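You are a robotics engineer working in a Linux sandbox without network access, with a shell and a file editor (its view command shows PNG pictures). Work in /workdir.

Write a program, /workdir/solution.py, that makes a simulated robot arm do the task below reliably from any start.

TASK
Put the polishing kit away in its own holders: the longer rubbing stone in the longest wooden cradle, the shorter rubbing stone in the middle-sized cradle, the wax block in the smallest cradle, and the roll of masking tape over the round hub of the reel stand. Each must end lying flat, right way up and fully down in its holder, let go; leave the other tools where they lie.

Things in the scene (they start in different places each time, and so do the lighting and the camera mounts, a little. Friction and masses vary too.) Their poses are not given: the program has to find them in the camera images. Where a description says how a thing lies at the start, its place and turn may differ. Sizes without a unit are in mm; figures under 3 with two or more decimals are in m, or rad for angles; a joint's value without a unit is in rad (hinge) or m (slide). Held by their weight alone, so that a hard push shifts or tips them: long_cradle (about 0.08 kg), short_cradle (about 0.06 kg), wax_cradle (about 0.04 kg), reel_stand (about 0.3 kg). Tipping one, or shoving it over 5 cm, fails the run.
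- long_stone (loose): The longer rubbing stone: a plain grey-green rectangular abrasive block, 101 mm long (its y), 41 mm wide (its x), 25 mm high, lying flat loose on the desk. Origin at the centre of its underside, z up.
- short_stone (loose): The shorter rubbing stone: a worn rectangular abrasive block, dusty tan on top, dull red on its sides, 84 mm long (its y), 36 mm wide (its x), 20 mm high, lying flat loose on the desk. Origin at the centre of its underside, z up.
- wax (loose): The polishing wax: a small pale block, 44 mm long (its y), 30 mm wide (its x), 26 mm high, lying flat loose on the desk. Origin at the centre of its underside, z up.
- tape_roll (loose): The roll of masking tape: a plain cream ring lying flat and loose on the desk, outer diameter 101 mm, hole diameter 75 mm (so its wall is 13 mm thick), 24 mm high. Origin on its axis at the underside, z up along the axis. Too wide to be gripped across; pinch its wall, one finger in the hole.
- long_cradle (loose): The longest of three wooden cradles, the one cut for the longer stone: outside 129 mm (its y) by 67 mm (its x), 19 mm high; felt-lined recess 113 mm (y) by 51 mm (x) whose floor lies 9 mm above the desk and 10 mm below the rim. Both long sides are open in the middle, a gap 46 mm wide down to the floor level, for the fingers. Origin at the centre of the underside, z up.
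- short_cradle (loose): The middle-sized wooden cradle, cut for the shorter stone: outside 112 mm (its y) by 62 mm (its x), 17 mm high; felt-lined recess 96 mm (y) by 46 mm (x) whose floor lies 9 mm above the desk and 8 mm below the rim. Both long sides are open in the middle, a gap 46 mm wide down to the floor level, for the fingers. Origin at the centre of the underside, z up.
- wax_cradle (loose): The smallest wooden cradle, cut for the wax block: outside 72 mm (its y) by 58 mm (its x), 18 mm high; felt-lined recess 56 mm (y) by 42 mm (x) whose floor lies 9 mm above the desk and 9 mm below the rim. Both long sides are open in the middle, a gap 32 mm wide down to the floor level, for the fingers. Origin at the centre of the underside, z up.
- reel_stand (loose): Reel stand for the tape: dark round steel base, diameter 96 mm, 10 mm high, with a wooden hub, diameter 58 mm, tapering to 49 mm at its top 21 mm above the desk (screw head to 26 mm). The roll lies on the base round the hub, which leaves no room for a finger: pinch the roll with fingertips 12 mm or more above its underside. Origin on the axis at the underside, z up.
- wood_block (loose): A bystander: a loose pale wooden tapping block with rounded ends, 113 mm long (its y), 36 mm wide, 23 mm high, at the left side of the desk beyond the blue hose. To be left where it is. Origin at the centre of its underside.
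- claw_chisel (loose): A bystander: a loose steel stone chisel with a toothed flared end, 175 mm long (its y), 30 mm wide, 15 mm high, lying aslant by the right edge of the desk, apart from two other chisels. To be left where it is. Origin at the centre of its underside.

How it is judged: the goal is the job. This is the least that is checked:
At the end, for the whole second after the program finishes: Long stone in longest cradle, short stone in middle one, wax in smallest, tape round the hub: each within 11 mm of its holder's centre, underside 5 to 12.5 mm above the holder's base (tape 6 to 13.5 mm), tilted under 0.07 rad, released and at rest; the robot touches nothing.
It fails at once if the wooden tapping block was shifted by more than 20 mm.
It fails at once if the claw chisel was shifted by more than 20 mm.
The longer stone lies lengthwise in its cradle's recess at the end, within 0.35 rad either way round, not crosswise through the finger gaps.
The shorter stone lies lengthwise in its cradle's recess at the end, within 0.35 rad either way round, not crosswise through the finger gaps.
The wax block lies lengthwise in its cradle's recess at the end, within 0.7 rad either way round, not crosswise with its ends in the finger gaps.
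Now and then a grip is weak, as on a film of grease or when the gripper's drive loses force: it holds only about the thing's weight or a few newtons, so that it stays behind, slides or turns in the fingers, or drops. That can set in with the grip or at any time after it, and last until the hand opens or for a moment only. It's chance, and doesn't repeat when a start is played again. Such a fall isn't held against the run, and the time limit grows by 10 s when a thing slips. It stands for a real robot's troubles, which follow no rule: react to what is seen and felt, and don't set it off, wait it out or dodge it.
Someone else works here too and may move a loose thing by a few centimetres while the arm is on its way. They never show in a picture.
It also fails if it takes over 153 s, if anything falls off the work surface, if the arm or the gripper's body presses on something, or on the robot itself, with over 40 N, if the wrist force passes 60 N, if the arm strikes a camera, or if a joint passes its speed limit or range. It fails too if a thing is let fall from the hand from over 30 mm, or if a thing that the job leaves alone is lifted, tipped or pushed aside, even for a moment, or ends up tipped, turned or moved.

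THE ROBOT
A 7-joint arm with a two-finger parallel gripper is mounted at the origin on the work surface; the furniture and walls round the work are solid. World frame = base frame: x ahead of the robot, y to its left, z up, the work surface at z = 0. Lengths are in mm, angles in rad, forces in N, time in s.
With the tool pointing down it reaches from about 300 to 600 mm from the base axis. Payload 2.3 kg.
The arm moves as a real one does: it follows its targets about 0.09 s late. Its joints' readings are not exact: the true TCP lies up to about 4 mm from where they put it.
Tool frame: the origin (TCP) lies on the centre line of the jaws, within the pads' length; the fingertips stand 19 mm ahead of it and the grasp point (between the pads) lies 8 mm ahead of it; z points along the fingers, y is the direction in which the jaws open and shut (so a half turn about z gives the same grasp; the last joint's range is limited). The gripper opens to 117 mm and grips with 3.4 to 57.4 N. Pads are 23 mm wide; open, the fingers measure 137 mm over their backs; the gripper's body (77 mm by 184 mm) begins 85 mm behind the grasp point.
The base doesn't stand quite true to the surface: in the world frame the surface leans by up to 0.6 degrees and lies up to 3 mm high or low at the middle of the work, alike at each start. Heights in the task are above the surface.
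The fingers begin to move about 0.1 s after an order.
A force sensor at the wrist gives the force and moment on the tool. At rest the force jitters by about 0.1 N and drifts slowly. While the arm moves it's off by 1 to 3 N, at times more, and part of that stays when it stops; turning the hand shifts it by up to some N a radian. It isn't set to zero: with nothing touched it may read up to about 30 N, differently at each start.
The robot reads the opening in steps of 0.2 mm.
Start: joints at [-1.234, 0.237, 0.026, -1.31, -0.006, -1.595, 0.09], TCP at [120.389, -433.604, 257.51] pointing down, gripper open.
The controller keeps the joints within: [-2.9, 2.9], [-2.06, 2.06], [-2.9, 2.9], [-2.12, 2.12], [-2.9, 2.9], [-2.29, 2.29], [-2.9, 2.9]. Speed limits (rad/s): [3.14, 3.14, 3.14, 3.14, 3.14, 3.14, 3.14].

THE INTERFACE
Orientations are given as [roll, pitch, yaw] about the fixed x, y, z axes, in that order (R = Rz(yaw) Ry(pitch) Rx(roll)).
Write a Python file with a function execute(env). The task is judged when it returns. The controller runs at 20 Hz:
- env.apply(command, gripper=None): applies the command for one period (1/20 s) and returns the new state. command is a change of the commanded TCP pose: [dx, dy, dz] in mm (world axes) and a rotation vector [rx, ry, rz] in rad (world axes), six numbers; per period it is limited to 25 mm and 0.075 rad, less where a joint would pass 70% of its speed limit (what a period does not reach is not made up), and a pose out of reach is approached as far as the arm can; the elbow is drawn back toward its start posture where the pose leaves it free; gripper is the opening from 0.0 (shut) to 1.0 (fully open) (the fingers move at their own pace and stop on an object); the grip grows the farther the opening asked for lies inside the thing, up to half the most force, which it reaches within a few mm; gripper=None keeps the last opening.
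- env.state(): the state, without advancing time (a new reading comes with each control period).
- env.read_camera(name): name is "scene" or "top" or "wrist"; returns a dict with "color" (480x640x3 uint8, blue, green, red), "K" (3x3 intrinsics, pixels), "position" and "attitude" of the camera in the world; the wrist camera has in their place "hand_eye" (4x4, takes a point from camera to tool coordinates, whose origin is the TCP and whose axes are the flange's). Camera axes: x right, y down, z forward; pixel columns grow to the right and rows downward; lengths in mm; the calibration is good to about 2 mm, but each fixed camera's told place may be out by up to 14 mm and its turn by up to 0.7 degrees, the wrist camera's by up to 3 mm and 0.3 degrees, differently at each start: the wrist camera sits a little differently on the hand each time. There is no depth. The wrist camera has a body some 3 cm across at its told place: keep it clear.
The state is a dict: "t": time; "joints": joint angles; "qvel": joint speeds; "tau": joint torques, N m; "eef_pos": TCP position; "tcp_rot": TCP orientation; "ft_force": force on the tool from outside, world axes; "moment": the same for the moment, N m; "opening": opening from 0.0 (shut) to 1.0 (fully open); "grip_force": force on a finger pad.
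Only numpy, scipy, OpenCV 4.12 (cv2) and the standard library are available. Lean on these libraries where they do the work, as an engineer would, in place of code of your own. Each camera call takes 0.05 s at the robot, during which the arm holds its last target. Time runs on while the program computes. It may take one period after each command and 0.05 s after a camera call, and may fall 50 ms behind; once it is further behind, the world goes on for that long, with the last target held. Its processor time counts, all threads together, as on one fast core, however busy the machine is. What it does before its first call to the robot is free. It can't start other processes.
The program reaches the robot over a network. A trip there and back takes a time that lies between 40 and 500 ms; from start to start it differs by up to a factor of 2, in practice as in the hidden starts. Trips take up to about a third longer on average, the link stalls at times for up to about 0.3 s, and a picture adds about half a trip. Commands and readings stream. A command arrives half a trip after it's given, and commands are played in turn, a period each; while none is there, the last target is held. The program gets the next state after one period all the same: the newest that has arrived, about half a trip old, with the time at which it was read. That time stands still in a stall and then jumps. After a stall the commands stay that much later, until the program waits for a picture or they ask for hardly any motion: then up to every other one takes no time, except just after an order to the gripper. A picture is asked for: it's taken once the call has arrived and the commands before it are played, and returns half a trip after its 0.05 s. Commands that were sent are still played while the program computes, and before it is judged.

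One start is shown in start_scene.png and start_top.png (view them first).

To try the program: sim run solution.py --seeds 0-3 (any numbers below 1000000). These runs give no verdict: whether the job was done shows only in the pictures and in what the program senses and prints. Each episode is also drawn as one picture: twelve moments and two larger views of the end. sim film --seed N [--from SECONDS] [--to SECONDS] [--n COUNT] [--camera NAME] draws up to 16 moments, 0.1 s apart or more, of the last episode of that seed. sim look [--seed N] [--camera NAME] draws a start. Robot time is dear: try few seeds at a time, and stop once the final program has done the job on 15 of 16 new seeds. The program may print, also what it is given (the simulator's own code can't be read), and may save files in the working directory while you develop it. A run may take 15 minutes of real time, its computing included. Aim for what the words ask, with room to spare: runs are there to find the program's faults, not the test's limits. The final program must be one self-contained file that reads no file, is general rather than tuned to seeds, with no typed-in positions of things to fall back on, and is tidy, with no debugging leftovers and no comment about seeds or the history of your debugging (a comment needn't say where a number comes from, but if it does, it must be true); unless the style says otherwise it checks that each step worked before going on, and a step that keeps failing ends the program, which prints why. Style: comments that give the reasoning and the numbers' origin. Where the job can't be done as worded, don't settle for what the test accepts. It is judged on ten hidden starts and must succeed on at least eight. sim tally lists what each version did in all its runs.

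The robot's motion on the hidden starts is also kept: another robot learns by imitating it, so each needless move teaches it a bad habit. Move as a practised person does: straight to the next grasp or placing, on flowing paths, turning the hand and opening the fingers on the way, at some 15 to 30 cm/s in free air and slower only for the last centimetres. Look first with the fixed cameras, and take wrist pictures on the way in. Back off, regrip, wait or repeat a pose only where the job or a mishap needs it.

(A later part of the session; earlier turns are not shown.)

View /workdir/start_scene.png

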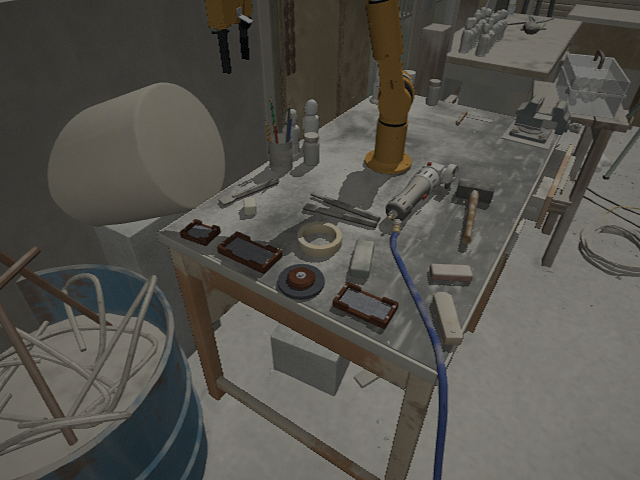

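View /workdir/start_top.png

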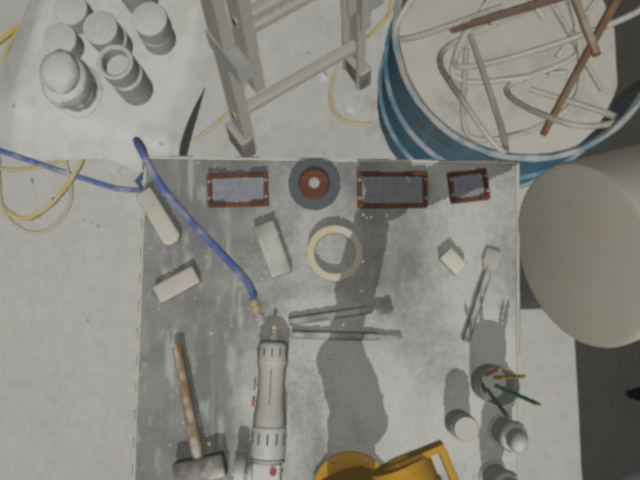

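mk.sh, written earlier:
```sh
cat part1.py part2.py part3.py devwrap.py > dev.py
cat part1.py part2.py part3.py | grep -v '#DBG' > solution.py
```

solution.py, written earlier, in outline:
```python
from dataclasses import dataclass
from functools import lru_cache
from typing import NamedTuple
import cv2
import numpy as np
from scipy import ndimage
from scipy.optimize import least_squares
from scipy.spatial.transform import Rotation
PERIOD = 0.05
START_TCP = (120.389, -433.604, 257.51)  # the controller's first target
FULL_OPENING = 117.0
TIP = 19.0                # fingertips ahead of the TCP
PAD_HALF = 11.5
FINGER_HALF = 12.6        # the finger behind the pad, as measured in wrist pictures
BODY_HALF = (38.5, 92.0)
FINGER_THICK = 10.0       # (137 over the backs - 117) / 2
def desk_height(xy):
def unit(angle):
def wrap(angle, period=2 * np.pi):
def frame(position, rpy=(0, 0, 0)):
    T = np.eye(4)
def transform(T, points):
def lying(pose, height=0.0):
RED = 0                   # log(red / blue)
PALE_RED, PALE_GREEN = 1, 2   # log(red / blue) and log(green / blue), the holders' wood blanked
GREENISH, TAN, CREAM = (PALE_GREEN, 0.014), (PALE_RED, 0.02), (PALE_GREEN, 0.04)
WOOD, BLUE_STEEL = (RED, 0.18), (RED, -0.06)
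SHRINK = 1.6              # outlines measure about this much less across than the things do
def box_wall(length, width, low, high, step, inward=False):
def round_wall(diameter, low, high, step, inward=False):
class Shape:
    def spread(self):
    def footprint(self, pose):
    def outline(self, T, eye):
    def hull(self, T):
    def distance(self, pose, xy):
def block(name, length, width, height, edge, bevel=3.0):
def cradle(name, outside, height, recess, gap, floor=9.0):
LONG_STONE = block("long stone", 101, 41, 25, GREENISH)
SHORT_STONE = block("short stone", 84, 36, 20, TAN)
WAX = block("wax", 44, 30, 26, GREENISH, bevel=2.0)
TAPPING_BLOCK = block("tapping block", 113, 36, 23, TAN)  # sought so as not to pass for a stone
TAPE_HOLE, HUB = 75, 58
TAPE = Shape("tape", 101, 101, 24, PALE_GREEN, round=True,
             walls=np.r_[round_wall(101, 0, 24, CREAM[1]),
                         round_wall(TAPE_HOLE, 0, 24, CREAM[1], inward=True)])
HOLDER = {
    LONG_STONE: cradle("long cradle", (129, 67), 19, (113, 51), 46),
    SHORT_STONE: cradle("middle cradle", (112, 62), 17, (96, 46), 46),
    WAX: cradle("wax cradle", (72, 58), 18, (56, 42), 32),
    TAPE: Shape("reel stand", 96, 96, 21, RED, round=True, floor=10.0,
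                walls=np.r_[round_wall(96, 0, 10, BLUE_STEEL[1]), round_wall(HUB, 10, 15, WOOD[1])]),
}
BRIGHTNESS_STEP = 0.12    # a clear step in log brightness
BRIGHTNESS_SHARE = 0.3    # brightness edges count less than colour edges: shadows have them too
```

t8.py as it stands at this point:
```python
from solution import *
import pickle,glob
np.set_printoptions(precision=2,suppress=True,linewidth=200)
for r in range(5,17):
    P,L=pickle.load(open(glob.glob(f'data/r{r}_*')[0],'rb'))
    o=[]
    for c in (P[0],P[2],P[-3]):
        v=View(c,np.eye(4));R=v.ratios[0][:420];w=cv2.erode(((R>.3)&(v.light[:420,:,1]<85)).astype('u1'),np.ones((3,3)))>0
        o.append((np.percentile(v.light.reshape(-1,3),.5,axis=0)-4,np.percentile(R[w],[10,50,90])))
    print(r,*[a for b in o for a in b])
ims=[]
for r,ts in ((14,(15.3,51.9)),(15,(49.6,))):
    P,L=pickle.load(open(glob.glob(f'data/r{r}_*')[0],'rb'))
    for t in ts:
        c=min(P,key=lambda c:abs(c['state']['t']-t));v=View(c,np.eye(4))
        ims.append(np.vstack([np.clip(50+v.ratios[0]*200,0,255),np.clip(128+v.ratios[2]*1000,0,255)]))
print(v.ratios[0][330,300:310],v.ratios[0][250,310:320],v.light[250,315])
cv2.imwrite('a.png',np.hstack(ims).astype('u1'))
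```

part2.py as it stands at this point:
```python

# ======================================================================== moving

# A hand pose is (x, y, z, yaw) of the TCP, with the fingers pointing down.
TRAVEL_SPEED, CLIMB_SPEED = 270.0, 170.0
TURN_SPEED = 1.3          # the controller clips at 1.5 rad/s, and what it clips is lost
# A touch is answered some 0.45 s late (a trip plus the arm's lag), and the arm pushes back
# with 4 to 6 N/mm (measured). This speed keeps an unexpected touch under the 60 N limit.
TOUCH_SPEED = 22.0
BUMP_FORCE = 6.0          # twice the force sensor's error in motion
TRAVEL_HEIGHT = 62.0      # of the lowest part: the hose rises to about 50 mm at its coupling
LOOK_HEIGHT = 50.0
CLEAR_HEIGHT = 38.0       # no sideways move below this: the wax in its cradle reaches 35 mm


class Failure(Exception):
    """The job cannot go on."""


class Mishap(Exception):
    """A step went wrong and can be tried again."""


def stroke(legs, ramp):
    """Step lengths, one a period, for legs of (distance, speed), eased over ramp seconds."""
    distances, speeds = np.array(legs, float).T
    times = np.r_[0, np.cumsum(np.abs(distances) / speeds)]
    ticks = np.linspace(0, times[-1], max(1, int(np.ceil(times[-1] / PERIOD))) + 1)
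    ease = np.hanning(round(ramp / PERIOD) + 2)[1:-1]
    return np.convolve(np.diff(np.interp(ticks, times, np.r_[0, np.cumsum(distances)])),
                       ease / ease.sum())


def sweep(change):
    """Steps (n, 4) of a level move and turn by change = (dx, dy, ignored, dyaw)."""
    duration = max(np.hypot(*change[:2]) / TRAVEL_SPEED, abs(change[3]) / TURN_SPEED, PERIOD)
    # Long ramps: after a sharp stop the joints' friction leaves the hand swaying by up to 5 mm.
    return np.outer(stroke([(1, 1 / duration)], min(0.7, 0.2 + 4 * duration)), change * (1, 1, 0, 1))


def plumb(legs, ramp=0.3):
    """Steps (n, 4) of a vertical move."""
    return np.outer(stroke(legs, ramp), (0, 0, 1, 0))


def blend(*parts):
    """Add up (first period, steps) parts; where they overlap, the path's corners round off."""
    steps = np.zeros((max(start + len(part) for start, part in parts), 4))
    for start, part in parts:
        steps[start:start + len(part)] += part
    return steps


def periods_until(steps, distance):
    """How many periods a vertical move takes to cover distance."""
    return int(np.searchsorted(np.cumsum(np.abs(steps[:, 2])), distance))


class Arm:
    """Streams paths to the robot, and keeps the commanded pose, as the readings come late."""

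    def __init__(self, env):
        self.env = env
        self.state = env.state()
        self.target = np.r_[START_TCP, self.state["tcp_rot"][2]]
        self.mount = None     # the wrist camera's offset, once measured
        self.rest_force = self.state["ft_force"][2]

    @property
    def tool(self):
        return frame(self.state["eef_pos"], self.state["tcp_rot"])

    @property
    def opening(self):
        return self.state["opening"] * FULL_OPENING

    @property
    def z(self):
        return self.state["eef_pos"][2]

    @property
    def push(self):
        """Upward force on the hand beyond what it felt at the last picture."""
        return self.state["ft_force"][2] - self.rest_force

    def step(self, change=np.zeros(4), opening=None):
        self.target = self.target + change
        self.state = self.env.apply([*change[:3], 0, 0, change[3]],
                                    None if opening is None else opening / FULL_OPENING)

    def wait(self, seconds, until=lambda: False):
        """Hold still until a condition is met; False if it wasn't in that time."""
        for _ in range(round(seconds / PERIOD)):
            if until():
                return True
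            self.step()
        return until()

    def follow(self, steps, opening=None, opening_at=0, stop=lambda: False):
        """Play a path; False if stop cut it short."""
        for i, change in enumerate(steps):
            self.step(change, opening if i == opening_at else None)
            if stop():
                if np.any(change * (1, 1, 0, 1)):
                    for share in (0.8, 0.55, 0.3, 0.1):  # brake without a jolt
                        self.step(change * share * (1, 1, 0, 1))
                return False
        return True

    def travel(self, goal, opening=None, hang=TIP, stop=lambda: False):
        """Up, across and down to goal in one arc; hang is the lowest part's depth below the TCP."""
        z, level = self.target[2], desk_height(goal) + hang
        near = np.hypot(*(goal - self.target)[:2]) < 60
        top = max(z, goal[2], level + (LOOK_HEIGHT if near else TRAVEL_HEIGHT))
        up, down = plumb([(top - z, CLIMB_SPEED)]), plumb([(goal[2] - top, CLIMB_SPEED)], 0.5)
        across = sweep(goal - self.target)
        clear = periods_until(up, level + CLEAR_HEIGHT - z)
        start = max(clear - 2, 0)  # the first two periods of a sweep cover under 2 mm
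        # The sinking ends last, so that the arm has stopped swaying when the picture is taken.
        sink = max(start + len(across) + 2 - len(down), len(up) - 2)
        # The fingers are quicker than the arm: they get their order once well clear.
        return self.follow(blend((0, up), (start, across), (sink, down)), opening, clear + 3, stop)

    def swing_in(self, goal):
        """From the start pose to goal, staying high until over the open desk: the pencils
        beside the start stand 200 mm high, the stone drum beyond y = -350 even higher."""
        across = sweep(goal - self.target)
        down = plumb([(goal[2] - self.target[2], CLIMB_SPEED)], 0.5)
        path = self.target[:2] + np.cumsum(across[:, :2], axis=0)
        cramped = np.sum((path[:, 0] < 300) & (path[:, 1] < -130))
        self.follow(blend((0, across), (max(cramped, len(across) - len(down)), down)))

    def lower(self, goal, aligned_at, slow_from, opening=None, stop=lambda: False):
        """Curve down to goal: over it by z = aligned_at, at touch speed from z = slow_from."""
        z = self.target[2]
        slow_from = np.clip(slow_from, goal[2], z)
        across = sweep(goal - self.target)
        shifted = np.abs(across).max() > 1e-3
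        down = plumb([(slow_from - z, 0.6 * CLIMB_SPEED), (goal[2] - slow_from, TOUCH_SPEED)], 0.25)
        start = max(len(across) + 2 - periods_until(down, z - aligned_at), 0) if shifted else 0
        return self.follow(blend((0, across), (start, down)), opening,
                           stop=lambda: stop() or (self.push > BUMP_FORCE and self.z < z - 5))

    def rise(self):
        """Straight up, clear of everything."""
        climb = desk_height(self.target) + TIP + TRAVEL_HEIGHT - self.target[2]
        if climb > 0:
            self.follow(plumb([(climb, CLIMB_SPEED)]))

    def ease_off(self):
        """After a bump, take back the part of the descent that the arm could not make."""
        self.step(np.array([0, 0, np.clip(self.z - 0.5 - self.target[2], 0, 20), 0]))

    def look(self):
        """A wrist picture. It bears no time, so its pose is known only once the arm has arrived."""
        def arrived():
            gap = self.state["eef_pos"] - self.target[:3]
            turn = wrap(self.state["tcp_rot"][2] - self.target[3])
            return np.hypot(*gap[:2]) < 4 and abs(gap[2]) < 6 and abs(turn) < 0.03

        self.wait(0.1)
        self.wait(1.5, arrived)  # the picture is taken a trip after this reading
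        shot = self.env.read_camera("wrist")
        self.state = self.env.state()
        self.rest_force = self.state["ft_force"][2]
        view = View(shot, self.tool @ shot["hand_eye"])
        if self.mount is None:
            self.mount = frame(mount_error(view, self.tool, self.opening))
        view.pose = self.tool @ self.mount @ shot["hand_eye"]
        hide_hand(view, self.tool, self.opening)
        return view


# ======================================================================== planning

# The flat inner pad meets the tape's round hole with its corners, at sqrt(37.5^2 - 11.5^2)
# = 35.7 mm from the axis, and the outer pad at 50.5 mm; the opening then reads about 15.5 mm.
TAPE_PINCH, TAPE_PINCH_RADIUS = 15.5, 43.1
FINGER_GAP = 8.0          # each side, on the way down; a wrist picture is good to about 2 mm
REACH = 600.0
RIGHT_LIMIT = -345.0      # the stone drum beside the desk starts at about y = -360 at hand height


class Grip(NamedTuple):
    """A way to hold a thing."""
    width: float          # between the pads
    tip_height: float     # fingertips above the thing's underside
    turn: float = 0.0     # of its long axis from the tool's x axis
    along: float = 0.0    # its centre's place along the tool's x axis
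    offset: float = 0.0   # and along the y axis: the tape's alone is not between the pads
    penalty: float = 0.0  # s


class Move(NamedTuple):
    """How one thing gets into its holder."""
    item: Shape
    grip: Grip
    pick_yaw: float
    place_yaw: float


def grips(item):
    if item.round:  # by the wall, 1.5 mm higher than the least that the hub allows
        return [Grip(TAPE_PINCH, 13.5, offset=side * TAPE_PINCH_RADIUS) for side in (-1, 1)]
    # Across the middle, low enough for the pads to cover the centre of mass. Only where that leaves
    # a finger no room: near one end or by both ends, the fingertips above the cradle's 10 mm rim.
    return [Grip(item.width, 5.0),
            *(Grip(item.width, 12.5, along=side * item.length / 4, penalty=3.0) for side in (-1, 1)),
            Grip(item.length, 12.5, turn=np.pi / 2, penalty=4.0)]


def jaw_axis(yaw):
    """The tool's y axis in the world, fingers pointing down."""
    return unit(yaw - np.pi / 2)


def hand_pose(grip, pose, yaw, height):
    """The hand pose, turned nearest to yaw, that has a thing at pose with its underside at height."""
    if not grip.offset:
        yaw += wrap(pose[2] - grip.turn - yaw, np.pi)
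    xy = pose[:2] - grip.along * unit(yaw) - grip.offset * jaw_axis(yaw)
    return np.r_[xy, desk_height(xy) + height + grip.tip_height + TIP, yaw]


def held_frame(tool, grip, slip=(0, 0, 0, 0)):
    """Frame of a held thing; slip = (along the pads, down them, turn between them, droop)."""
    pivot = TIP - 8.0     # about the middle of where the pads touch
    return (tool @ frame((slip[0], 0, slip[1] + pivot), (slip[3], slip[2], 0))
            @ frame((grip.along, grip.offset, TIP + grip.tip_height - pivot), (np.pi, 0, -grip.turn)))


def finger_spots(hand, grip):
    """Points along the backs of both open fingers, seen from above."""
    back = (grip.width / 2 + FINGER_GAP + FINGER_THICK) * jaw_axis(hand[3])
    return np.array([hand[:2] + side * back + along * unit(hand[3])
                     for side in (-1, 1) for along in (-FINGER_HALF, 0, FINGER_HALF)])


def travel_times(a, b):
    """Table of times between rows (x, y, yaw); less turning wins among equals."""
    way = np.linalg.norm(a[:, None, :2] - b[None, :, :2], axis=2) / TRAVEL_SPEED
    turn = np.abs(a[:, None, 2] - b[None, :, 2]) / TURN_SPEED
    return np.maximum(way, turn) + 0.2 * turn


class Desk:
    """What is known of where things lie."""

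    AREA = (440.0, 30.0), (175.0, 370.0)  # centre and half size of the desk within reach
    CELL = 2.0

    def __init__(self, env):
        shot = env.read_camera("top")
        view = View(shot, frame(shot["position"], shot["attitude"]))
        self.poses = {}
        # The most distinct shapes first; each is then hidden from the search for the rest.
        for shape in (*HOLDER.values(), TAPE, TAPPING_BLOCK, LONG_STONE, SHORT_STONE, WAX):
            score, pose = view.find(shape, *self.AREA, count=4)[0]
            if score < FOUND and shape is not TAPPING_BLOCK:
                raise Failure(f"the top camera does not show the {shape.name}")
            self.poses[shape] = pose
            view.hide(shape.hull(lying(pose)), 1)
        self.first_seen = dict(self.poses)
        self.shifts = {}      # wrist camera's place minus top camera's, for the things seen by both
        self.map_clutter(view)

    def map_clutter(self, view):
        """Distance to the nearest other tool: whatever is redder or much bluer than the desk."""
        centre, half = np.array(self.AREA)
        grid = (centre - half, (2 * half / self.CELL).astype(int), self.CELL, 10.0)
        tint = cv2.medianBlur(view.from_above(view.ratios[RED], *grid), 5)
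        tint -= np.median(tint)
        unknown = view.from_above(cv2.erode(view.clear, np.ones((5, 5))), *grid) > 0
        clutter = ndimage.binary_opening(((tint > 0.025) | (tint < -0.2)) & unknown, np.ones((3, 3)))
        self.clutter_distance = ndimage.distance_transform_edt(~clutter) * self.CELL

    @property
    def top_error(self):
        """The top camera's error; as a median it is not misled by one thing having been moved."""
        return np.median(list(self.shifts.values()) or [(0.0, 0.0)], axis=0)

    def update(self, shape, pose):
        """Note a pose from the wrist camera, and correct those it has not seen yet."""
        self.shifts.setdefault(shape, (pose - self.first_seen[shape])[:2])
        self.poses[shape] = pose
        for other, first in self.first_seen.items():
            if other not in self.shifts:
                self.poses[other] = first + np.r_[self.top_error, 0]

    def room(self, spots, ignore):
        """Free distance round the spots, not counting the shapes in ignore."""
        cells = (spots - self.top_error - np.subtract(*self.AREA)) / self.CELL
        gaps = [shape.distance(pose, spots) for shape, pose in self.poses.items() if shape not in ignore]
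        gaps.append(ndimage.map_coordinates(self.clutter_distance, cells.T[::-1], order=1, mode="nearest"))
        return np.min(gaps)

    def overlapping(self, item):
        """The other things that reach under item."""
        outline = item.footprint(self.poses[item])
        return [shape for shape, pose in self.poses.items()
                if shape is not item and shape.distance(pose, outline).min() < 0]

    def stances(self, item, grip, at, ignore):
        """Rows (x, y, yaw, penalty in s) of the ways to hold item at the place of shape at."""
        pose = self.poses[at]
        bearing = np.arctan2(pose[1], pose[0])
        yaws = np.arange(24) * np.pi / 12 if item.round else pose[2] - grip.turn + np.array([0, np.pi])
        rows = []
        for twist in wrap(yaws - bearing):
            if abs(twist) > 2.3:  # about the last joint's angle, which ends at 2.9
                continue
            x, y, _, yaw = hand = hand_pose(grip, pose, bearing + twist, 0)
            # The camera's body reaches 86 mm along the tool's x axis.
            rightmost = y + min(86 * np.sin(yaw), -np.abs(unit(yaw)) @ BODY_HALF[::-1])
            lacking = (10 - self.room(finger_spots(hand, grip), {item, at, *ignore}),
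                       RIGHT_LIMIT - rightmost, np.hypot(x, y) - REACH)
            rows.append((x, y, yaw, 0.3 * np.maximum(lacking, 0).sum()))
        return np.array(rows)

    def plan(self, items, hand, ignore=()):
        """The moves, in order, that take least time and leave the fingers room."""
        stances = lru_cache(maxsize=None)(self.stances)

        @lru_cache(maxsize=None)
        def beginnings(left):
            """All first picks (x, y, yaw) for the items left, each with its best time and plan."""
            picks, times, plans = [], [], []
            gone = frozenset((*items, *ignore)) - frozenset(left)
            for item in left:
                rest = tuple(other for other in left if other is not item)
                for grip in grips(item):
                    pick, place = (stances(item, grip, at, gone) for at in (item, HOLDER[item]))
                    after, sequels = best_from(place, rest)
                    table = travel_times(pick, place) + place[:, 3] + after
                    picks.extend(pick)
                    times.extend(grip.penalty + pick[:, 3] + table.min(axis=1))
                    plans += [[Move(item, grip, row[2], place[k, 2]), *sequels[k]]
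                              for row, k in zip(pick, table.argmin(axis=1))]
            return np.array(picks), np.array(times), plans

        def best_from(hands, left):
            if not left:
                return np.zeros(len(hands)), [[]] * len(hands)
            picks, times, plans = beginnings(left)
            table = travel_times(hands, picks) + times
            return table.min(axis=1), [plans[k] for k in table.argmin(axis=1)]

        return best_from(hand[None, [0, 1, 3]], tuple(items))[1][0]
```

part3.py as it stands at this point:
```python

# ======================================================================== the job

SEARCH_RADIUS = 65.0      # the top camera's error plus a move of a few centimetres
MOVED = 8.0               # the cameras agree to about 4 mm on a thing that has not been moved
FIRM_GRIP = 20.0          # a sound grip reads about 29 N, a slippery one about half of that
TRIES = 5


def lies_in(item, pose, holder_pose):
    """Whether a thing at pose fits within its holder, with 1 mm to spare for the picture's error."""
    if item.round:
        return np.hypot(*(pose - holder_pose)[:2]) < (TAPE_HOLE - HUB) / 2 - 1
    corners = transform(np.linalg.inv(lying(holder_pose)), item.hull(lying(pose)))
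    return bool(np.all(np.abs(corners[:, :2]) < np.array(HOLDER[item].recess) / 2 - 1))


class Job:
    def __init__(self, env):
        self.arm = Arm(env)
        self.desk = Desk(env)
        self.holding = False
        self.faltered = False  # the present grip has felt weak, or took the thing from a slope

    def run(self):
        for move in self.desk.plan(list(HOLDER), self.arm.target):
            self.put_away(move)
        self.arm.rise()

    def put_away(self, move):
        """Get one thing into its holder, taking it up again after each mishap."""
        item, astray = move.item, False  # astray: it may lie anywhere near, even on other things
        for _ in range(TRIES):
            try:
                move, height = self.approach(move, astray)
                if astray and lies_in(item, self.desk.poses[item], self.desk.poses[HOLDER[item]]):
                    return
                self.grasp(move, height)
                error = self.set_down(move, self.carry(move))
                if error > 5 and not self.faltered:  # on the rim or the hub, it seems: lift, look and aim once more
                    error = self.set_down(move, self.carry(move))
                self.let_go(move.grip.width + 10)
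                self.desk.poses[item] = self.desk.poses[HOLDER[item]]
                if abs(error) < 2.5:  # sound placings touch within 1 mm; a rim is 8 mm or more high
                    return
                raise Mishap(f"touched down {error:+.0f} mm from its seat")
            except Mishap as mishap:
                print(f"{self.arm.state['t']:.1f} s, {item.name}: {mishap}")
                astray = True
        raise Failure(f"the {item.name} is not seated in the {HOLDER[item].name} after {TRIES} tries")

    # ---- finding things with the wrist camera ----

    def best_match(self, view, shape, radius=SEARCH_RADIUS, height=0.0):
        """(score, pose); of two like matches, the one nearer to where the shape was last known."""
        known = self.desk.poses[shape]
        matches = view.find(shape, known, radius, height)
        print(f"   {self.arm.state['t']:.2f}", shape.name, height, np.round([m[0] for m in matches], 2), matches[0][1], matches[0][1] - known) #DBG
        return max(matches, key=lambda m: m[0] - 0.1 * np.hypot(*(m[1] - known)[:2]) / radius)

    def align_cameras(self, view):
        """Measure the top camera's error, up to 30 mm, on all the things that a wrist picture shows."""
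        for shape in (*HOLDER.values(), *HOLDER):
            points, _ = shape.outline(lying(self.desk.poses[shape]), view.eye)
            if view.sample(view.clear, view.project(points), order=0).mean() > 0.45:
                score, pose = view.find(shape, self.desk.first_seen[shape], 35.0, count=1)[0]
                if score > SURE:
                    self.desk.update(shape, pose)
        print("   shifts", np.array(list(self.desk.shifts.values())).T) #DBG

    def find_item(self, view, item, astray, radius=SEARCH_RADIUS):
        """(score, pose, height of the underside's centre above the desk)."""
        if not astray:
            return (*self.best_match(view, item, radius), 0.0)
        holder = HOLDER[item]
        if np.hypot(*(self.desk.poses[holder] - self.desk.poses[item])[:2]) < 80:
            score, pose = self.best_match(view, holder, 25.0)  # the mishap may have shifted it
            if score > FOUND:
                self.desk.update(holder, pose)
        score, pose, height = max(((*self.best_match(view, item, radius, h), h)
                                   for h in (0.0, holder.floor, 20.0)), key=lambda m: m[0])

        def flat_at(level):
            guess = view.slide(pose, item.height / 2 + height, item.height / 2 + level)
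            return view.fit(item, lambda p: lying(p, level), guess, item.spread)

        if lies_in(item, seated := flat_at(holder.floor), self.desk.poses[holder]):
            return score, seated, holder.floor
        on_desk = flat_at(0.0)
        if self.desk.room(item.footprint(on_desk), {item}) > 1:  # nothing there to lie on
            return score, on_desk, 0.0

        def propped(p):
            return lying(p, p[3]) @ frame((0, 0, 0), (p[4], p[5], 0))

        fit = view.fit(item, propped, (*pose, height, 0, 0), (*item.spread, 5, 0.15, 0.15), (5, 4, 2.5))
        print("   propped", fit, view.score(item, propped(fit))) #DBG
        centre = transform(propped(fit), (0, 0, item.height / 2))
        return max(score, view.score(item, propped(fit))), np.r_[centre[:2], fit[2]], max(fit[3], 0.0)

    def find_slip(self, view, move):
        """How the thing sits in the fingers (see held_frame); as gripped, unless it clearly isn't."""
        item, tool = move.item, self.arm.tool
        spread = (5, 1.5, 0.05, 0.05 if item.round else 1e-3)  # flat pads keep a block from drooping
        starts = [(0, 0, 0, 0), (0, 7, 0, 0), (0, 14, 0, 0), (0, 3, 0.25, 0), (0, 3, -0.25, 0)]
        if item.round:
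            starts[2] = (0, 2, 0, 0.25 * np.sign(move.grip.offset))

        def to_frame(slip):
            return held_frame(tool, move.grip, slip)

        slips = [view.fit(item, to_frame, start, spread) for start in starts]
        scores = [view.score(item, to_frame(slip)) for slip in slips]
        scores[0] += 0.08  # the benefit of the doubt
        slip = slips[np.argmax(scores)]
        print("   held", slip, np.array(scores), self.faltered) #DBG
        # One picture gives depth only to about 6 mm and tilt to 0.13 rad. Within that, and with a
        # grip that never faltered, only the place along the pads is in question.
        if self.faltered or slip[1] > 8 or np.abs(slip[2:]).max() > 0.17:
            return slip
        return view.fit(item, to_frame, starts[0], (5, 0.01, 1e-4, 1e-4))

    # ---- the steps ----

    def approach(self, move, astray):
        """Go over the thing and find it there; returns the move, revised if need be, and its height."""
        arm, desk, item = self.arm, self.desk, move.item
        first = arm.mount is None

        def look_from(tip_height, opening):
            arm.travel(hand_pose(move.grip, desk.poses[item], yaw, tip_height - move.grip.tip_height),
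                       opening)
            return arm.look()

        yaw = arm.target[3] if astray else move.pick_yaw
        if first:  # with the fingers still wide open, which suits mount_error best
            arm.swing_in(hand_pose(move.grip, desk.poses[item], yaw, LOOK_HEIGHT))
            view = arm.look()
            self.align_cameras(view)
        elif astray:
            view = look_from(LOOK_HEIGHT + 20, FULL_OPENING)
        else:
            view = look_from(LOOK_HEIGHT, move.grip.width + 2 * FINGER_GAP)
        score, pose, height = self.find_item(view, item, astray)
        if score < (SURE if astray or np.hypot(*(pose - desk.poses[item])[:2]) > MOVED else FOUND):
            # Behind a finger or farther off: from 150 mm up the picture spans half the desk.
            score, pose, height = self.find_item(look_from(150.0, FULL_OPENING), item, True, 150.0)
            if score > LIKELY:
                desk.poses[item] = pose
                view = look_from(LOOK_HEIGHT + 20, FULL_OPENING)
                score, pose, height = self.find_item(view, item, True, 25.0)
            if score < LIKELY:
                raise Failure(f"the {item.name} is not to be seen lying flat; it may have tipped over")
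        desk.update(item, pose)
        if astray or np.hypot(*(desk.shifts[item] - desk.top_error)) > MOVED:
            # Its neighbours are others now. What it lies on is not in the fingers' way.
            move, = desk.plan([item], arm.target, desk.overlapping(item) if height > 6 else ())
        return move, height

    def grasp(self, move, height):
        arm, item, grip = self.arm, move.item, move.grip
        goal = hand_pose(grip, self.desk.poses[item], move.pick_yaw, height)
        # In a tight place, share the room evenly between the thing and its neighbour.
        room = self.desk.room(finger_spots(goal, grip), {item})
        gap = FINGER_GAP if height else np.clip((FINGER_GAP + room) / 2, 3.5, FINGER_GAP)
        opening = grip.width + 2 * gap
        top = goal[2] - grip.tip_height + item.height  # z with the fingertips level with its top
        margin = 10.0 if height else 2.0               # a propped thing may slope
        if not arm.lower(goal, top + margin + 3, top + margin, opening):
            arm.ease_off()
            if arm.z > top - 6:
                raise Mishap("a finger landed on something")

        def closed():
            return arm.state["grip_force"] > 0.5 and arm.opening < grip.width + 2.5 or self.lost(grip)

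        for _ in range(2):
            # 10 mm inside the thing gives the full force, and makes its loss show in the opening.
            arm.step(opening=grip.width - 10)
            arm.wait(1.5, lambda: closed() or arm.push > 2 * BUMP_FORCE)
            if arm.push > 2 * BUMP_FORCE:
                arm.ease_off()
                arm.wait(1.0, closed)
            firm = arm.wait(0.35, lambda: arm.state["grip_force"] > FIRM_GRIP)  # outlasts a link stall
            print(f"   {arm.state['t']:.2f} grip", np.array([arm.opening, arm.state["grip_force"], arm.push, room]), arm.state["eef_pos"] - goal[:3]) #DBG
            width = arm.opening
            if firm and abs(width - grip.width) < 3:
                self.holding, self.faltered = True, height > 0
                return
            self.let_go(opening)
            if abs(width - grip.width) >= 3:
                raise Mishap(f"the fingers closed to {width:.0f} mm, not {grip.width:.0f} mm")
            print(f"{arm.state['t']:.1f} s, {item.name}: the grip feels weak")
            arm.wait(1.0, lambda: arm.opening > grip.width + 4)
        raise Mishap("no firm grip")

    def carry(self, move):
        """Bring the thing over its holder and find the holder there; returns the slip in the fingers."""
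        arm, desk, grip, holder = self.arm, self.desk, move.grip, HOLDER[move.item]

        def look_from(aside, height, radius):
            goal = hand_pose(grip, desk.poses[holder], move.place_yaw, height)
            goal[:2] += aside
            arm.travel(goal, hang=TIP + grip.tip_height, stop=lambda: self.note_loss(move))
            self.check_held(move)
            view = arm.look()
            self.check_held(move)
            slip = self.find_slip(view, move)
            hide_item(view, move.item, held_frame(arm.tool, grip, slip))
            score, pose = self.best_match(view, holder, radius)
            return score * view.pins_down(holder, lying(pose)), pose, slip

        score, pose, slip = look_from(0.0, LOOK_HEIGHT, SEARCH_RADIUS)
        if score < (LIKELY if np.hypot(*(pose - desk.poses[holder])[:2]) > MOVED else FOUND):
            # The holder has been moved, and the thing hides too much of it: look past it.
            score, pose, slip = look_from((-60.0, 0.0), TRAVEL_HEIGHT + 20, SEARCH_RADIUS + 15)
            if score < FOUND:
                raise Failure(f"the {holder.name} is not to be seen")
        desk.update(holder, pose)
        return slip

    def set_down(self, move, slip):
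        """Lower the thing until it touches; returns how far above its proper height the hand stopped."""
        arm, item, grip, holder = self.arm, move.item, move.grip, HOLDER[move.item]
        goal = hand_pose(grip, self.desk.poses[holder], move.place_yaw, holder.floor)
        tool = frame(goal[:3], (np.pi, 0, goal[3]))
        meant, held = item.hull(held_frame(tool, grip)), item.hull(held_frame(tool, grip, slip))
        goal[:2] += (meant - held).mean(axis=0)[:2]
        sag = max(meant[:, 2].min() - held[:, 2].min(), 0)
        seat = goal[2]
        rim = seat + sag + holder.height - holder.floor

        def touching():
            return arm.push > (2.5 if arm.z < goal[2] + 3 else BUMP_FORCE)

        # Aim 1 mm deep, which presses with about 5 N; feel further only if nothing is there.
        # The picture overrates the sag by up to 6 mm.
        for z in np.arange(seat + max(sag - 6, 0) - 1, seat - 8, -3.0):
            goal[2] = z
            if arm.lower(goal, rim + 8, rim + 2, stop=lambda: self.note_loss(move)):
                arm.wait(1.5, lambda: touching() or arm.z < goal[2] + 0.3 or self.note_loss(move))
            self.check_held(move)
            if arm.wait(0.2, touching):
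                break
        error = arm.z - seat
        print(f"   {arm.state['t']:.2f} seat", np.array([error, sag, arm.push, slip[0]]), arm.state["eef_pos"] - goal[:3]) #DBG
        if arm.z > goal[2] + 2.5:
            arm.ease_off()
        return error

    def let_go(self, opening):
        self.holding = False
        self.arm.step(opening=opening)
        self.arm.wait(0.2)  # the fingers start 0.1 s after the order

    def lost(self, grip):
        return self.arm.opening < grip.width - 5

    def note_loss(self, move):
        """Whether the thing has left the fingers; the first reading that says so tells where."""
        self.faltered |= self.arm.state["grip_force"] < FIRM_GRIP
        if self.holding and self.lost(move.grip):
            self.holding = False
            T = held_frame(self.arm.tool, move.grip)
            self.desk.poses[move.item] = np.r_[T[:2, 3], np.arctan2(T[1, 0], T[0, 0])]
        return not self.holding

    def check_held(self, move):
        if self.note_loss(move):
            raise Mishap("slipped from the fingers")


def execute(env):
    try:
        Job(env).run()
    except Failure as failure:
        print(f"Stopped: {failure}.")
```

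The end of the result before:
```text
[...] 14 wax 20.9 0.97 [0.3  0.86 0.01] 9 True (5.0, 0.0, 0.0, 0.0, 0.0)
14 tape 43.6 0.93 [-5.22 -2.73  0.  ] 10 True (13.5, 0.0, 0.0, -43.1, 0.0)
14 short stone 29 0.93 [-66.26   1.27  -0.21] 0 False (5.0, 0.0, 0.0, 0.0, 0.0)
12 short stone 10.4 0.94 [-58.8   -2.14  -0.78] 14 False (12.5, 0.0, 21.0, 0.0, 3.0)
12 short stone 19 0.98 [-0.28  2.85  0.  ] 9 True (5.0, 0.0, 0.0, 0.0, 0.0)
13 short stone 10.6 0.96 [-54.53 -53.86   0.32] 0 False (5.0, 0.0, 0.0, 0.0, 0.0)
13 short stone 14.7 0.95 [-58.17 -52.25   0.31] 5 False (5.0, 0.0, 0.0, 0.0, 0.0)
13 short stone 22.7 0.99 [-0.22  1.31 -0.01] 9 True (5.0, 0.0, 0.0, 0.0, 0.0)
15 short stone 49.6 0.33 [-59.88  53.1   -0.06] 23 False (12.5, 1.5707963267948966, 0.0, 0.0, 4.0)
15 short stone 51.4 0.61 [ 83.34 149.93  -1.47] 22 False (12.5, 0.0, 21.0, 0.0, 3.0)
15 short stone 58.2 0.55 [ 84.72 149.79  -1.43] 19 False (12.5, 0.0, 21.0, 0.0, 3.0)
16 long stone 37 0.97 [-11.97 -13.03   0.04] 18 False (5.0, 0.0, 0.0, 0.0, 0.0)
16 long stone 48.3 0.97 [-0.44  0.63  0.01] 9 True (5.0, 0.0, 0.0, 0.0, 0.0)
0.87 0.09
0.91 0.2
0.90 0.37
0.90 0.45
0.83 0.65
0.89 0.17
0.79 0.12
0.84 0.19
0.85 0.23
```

```bash
cd /workdir; cat > t10.py <<'E'
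from solution import *
import pickle,glob,sys
np.set_printoptions(precision=2,suppress=True,linewidth=220)
A=[]
for r in range(5,17):
    P,L=pickle.load(open(glob.glob(f'data/r{r}_*')[0],'rb'));M=None
    for c in P[1:4]:
        st=c['state'];tool=np.eye(4);v=View(c,c['hand_eye']);o=st['opening']*117
        if M is None: M=mount_error(v,tool,o)
        v.pose=frame(M)@c['hand_eye']
        pts=np.array([(12.6,-(o/2+y),-74) for y in (14,16,18,20)]);px,ow=v.project_outline(pts,np.array([(0,1.,0)]*4))
        off=peak_offsets(np.maximum(-steps_in(v.across(v.light.max(2),px,ow,12)),0))
        u=px[1]+np.median(off)*ow[1];d=v.pose[:3,:3]@np.linalg.solve(v.K,[*u,1])
        A.append((v.eye[0],v.eye[2],d[0]/d[2]))
    print(r,M,[round(a[0]+a[2]*(-74-a[1]),2) for a in A[-3:]])
E
python3 t10.py | sed 's/np.float64//g'
```

```text
5 [ 1.78 -0.41  3.29] [(12.14), (14.58), (13.73)]
6 [1.28 2.42 2.58] [(13.07), (13.62), (14.22)]
7 [ 2.58 -0.11  2.55] [(13.1), (10.55), (14.0)]
8 [0.18 0.27 3.98] [(12.89), (11.81), (13.29)]
9 [-1.88 -0.41  1.57] [(13.42), (10.92), (12.41)]
10 [-0.39  0.33 -0.18] [(13.35), (14.47), (13.12)]
11 [ 0.47 -0.54  4.76] [(13.8), (12.85), (12.74)]
12 [0.43 1.04 3.57] [(12.03), (12.89), (13.13)]
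13 [0.81 1.32 3.48] [(12.83), (14.63), (12.57)]
14 [ 0.33 -0.9   3.12] [(14.02), (13.41), (13.45)]
15 [1.72 2.36 1.1 ] [(13.31), (14.5), (14.14)]
16 [ 2.57 -0.73  1.78] [(14.09), (11.85), (15.0)]
```

```bash
cd /workdir; python3 - <<'E'
def rep(a,b):
    global s
    assert a in s,a
    s=s.replace(a,b)
s=open('part2.py').read()
rep("        self.mount = None     # the wrist camera's offset, once measured\n","        self.mount_errors = []  # the wrist camera's offset, as each picture with open fingers had it\n")
rep('''        if self.mount is None:
            self.mount = frame(mount_error(view, self.tool, self.opening))
        view.pose = self.tool @ self.mount @ shot["hand_eye"]
''','''        if not self.mount_errors or (self.opening > 45 and self.state["grip_force"] < 0.5):
            self.mount_errors.append(mount_error(view, self.tool, self.opening))
        # The median, as a fingertip seen against something dark can mislead.
        view.pose = self.tool @ frame(np.median(self.mount_errors, axis=0)) @ shot["hand_eye"]
''')
a=s.index("    # Across the middle, low");b=s.index("def jaw_axis")
s=s[:a]+'''    # A stone is taken across the middle, and low, for the pads to cover its centre of mass. Any
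    # other grip keeps the fingertips above the cradle's rim (10 mm at most); so does the one for
    # the wax, whose cradle has gaps only 7 mm wider than a finger.
    low, high = 5.0, 12.0
    # Grips near one end or by both ends are for when a neighbour leaves a finger no room.
    return [Grip(item.width, high if item is WAX else low),
            *(Grip(item.width, high, along=side * item.length / 4, penalty=3.0) for side in (-1, 1)),
            Grip(item.length, high, turn=np.pi / 2, penalty=4.0)]


'''+s[b:]
open('part2.py','w').write(s)
s=open('part3.py').read()
rep("first = arm.mount is None","first = not arm.mount_errors")
open('part3.py','w').write(s)
E
sh mk.sh
cat > inject_move.py <<'E'

# development only: wrong expectations, and misses of the recess
_rng=np.random.default_rng()
_ap,_ca,_sd=Job.approach,Job.carry,Job.set_down; _done=set()
def _shift(self,shape):
    if shape in _done: return
    _done.add(shape); d=np.r_[unit(_rng.uniform(0,7))*_rng.uniform(25,45),0 if shape.round else _rng.uniform(-.2,.2)]
    if self.desk.poses[shape][0]+d[0]>555: d[0]*=-1
    self.desk.poses[shape]=self.desk.poses[shape]+d; self.desk.first_seen[shape]=self.desk.first_seen[shape]+d; print('INJECT',shape.name,d)
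def ap(self,move,astray): _shift(self,move.item); return _ap(self,move,astray)
def ca(self,move): _shift(self,HOLDER[move.item]); return _ca(self,move)
def sd(self,move,slip):
    h=HOLDER[move.item]
    if h.name not in _done and _rng.random()<.5:
        d=np.r_[unit(_rng.uniform(0,7))*(16 if h.round else 11),0]; self.desk.poses[h]=self.desk.poses[h]+d; print('INJECT miss',d)
    _done.add(h.name)
    return _sd(self,move,slip)
Job.approach,Job.carry,Job.set_down=ap,ca,sd
E
cat dev.py inject_move.py > dev_move.py; sim run dev_move.py --seeds 12-14
```

```text
seed 12: ran (54.33 s, 1.52 s of it while the program computed)
  peaks (forces smoothed over 0.04 s; joint_speed as a share of its limit): {'wrist_N': 18.47, 'joint_speed': 0.26}
  printed:
    INJECT short stone [30.87 -3.64  0.18]
       shifts [[ -0.44  -2.54 -30.56]
     [ -6.66  -5.94  -4.15]]
       4.53 short stone 0.0 [0.94 0.34 0.3 ] [ 436.57 -177.72    1.86] [0.07 0.03 0.  ]
       6.99 grip [36.22 28.69  0.89 29.68] [-1.33  0.18 -0.22]
    INJECT middle cradle [-25.7   35.58   0.07]
       held [ 0.72  1.53  0.06 -0.  ] [0.93 0.84 0.83 0.84 0.85] False
       9.33 middle cradle 0.0 [0.89 0.52 0.41] [536.09 -87.16   1.65] [ 25.15 -40.12  -0.08]
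    INJECT miss [10.03  4.51  0.  ]
       11.12 seat [7.62 0.   8.89 2.42] [ 0.17 -0.81  8.62]
       held [1.48 1.64 0.03 0.  ] [0.94 0.87 0.77 0.87 0.88] False
       12.66 middle cradle 0.0 [0.72 0.57 0.43] [540.06 -86.64   1.65] [-6.07 -3.99  0.  ]
       14.24 seat [-0.2   0.    5.67  2.69] [-0.12 -0.5   0.8 ]
    INJECT tape [31.   11.33  0.  ]
       16.49 tape 0.0 [0.91 0.37 0.22] [431.65 -29.95  -0.  ] [-31.87 -16.54  -0.  ]
       18.68 grip [15.55 28.6  -0.24 49.45] [ 0.27  0.07 -0.07]
    INJECT reel stand [-23.7   11.42   0.  ]
       held [-0.24  1.76 -0.03 -0.02] [0.93 0.85 0.45 0.84 0.85] False
       21.29 reel stand 0.0 [0.84 0.29 0.29] [547.44 191.29   0.  ] [ 35.86 -16.66   0.  ]
       23.53 seat [-0.17  0.    2.95  0.03] [0.44 0.05 0.83]
    INJECT wax [15.04 28.24 -0.06]
       26.27 wax 0.0 [0.91 0.47 0.  ] [327.12 316.1    2.37] [-19.42 -31.67   0.05]
       28.69 grip [30.34 28.68  0.79 18.56] [-0.29 -0.32 -0.25]
    INJECT wax cradle [-37.1   15.94   0.04]
       held [ 3.78  0.26 -0.   -0.  ] [0.85 0.74 0.77 0.74 0.77] False
       31.68 wax cradle 0.0 [0.95 0.41 0.35] [537.49  76.31   1.65] [ 44.71 -11.86  -0.03]
       33.92 seat [-0.13  0.    3.15  3.85] [ 0.04 -0.03  0.87]
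    INJECT long stone [-32.71  19.1    0.16]
       36.30 long stone 0.0 [0.84 0.43 0.39] [424.67  92.04   1.38] [30.8  -7.45 -0.14]
       38.96 grip [40.58 28.7   0.65 41.82] [ 0.34  0.03 -0.05]
    INJECT long cradle [-40.31   6.37  -0.12]
       held [-0.76  2.04  0.01  0.  ] [0.9  0.83 0.62 0.82 0.82] False
       41.86 long cradle 0.0 [0.83 0.45 0.42] [ 534.35 -232.67    1.51] [39.44 -9.33  0.11]
    INJECT miss [ -0.03 -11.     0.  ]
       43.68 seat [ 9.04  0.   11.15 -0.11] [ 0.32  0.18 10.04]
       held [-0.57  0.47  0.14  0.  ] [0.77 0.7  0.67 0.69 0.51] False
       45.21 long cradle 0.0 [0.56 0.29 0.29] [ 534.65 -232.56    1.52] [ 0.32 11.1   0.01]
       held [-0.3   1.92  0.09  0.  ] [0.93 0.85 0.74 0.85 0.63] False
       47.04 long cradle 0.0 [0.88 0.52 0.45] [ 533.75 -233.31    1.52] [-0.58 10.35  0.01]
       49.14 seat [3.81 0.   7.72 0.49] [ 0.22 -0.23  4.81]
    49.4 s, long stone: touched down +4 mm from its seat
       51.08 long cradle 0.0 [0.9  0.59 0.48] [ 534.95 -233.09    1.52] [ 1.2   0.22 -0.  ]
       51.08 long stone 0.0 [0.8  0.7  0.41] [ 534.11 -232.5     1.51] [ 0.36  0.81 -0.  ]
       51.08 long stone 9.0 [0.86 0.66 0.42] [ 534.33 -234.33    1.51] [ 0.58 -1.02 -0.  ]
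       51.08 long stone 20.0 [0.64 0.46 0.46] [ 533.53 -234.5     1.54] [-0.22 -1.19  0.03]
    data/r17_27806.pkl
seed 13: ran (47.93 s, 1.32 s of it while the program computed)
  peaks (forces smoothed over 0.04 s; joint_speed as a share of its limit): {'wrist_N': 29.19, 'joint_speed': 0.48}; upsets: ['long_stone was moved 32 mm at 9.3 s']
  printed:
    INJECT tape [26.04 14.62  0.  ]
       shifts [[-18.91 -19.05 -42.7 ]
     [ -5.93  -7.02 -21.14]]
       4.07 tape 0.0 [0.9  0.25 0.2 ] [ 410.62 -163.67   -0.  ] [-0.56 -0.08 -0.  ]
       6.22 grip [17.07 23.08  1.55 14.63] [-0.08  0.19 -0.28]
    INJECT reel stand [ -2.21 -31.76   0.  ]
       held [-1.99  0.92 -0.02 -0.03] [0.88 0.79 0.43 0.64 0.82] False
       8.31 reel stand 0.0 [0.71 0.32 0.28] [543.78 -85.44   0.  ] [ 3.69 31.79 -0.  ]
    INJECT miss [14.77  6.15  0.  ]
       9.97 seat [10.05  0.    8.11 -1.74] [-0.63 -2.37 11.05]
       held [-2.04  1.22 -0.05 -0.02] [0.86 0.75 0.5  0.45 0.76] False
       11.28 reel stand 0.0 [0.71 0.3  0.29] [545.57 -84.84   0.  ] [-12.99  -5.54   0.  ]
       13.03 seat [-0.21  0.    3.15 -2.25] [ 0.37 -0.26  0.79]
    INJECT long stone [33.64 15.63  0.14]
       15.86 long stone 0.0 [0.82 0.5  0.43] [393.48 106.38   0.42] [-49.82 -43.64  -0.13]
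       18.58 grip [40.58 28.68  0.48 10.62] [-0.4  -0.55 -0.27]
    INJECT long cradle [-24.68 -14.56   0.01]
       held [-0.23  1.25 -0.02 -0.  ] [0.73 0.66 0.56 0.55 0.68] False
       20.95 long cradle 0.0 [0.82 0.49 0.42] [527.68  49.33   1.58] [38.73 18.32 -0.01]
    INJECT miss [-8.64  6.81  0.  ]
       22.68 seat [ 9.7   0.    6.94 -0.03] [ 0.06 -0.64 10.7 ]
       held [-0.02  1.3  -0.03 -0.  ] [0.8  0.73 0.59 0.54 0.71] False
       24.16 long cradle 0.0 [0.67 0.37 0.31] [529.13  50.22   1.58] [10.09 -5.92  0.  ]
       25.76 seat [-0.17  0.    2.86 -0.01] [ 0.02 -0.21  0.83]
    INJECT wax [ 35.59 -16.41   0.06]
       28.53 wax 0.0 [0.91 0.5  0.44] [336.65 284.32   1.74] [-33.57  10.82  -0.06]
       30.74 grip [30.34 28.67  0.22 55.76] [ 0.21  0.14 -0.19]
    INJECT wax cradle [-22.64 -27.72   0.18]
       held [-0.73  1.5  -0.08 -0.  ] [0.81 0.74 0.4  0.76 0.73] False
       32.97 wax cradle 0.0 [0.9  0.36 0.35] [547.61 184.93   1.59] [36.17 22.87 -0.17]
       35.05 seat [-0.14  0.    2.5  -1.1 ] [-0.14  0.53  0.86]
    INJECT short stone [-15.7  -25.49  -0.19]
       37.67 short stone 0.0 [0.9  0.38 0.37] [419.49  14.89   2.24] [18.38 20.9   0.19]
       40.07 grip [36.22 28.69 -0.36 40.26] [ 0.66  0.16 -0.07]
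    INJECT middle cradle [-22.54 -15.78  -0.15]
       held [-0.59  1.24 -0.01 -0.  ] [0.76 0.68 0.45 0.54 0.65] False
       42.67 middle cradle 0.0 [0.82 0.45 0.43] [ 534.83 -233.45    1.58] [24.57 15.16  0.14]
       44.55 seat [-0.07  0.    2.65 -0.15] [-0.12 -0.36  0.93]
    data/r19_30145.pkl
seed 14: ran (52.78 s, 1.45 s of it while the program computed)
  peaks (forces smoothed over 0.04 s; joint_speed as a share of its limit): {'wrist_N': 24.11, 'joint_speed': 0.39}
  printed:
    INJECT short stone [28.36 11.07  0.19]
       shifts [[ -4.53  -4.41  -3.79 -30.71]
     [-12.5  -10.66 -12.04 -21.51]]
       4.42 short stone 0.0 [0.95 0.53 0.45] [ 375.46 -196.1     2.53] [ 0.03 -0.02  0.  ]
       6.83 grip [36.22 28.7   0.37 19.62] [-0.35 -0.07 -0.25]
    INJECT middle cradle [ 14.04 -38.07  -0.04]
       held [-0.27  0.4   0.06 -0.  ] [0.92 0.83 0.83 0.84 0.83] False
       9.23 middle cradle 0.0 [0.55 0.37 0.37] [ 506.96 -234.86    1.56] [-12.5   34.71   0.04]
       held [-0.34  1.06  0.04 -0.  ] [0.85 0.77 0.57 0.77 0.77] False
       10.95 middle cradle 0.0 [0.77 0.6  0.55] [ 506.48 -232.9     1.56] [-12.98  36.66   0.04]
    INJECT miss [10.86  1.72  0.  ]
       12.70 seat [7.7  0.   6.76 0.33] [-0.18 -1.31  8.7 ]
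       held [-0.23  1.37  0.03 -0.  ] [0.93 0.85 0.63 0.83 0.83] False
       14.18 middle cradle 0.0 [0.71 0.47 0.38] [ 505.8  -232.47    1.56] [-11.54  -1.3   -0.  ]
       15.92 seat [-0.25  0.    2.68  0.34] [-0.   -0.04  0.75]
    INJECT long stone [24.62 20.39 -0.07]
       19.00 long stone 0.0 [0.83 0.53 0.21] [430.85 -52.39   3.03] [-24.79 -21.04   0.08]
       21.75 grip [40.58 28.69  1.06 33.34] [-0.6  -0.16 -0.35]
    INJECT long cradle [-16.5   24.87   0.06]
       held [ 0.59  1.56  0.01 -0.  ] [0.95 0.87 0.57 0.64 0.85] False
       24.68 long cradle 0.0 [0.82 0.51 0.48] [543.   -92.72   1.54] [ 17.3  -25.79  -0.06]
    INJECT miss [-10.82  -1.98   0.  ]
       26.29 seat [9.44 0.   6.61 1.06] [ 0.05 -2.06 10.44]
       held [ 0.6   1.24 -0.   -0.  ] [0.93 0.85 0.68 0.66 0.85] False
       27.77 long cradle 0.0 [0.73 0.43 0.43] [547.38 -93.66   1.54] [15.2   1.04  0.  ]
       29.81 seat [-0.22  0.    2.84  0.99] [0.09 0.03 0.78]
    INJECT tape [-17.9   37.91   0.  ]
       32.85 tape 0.0 [0.92 0.26 0.23] [424.51  70.28  -0.  ] [ 19.89 -38.75  -0.  ]
       35.04 grip [15.17 27.95  0.65 48.7 ] [ 0.27  0.07 -0.07]
    INJECT reel stand [-27.6   -3.12   0.  ]
       held [ 0.39  0.73 -0.03 -0.03] [0.94 0.85 0.47 0.63 0.85] False
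       37.23 reel stand 0.0 [0.71 0.31 0.28] [543.34 193.18   0.  ] [31.69  2.63  0.  ]
    INJECT miss [-16.     0.38   0.  ]
       38.98 seat [1.95 0.   4.9  0.61] [ 3.2  -0.94  2.95]
    INJECT wax [-8.18 42.66 -0.01]
       41.62 wax 0.0 [0.92 0.   0.  ] [383.91 333.72   2.63] [ 16.68 -50.2   -0.02]
       44.02 grip [30.34 28.64  0.39  0.81] [ 0.46  0.62 -0.15]
    INJECT wax cradle [-24.12 -23.01  -0.09]
       held [-3.98 -0.23 -0.07 -0.  ] [0.85 0.17 0.28 0.18 0.77] False
       47.06 wax cradle 0.0 [0.77 0.41 0.38] [539.82  60.23   1.65] [25.7  20.01  0.08]
       49.04 seat [ 0.12  0.    3.54 -4.77] [ 0.17 -0.01  1.12]
    data/r18_27647.pkl
seed 12 drawn, picture: /workdir/pics/film_21_12.png
seed 13 drawn, picture: /workdir/pics/film_21_13.png
seed 14 drawn, picture: /workdir/pics/film_21_14.png
3 run
```

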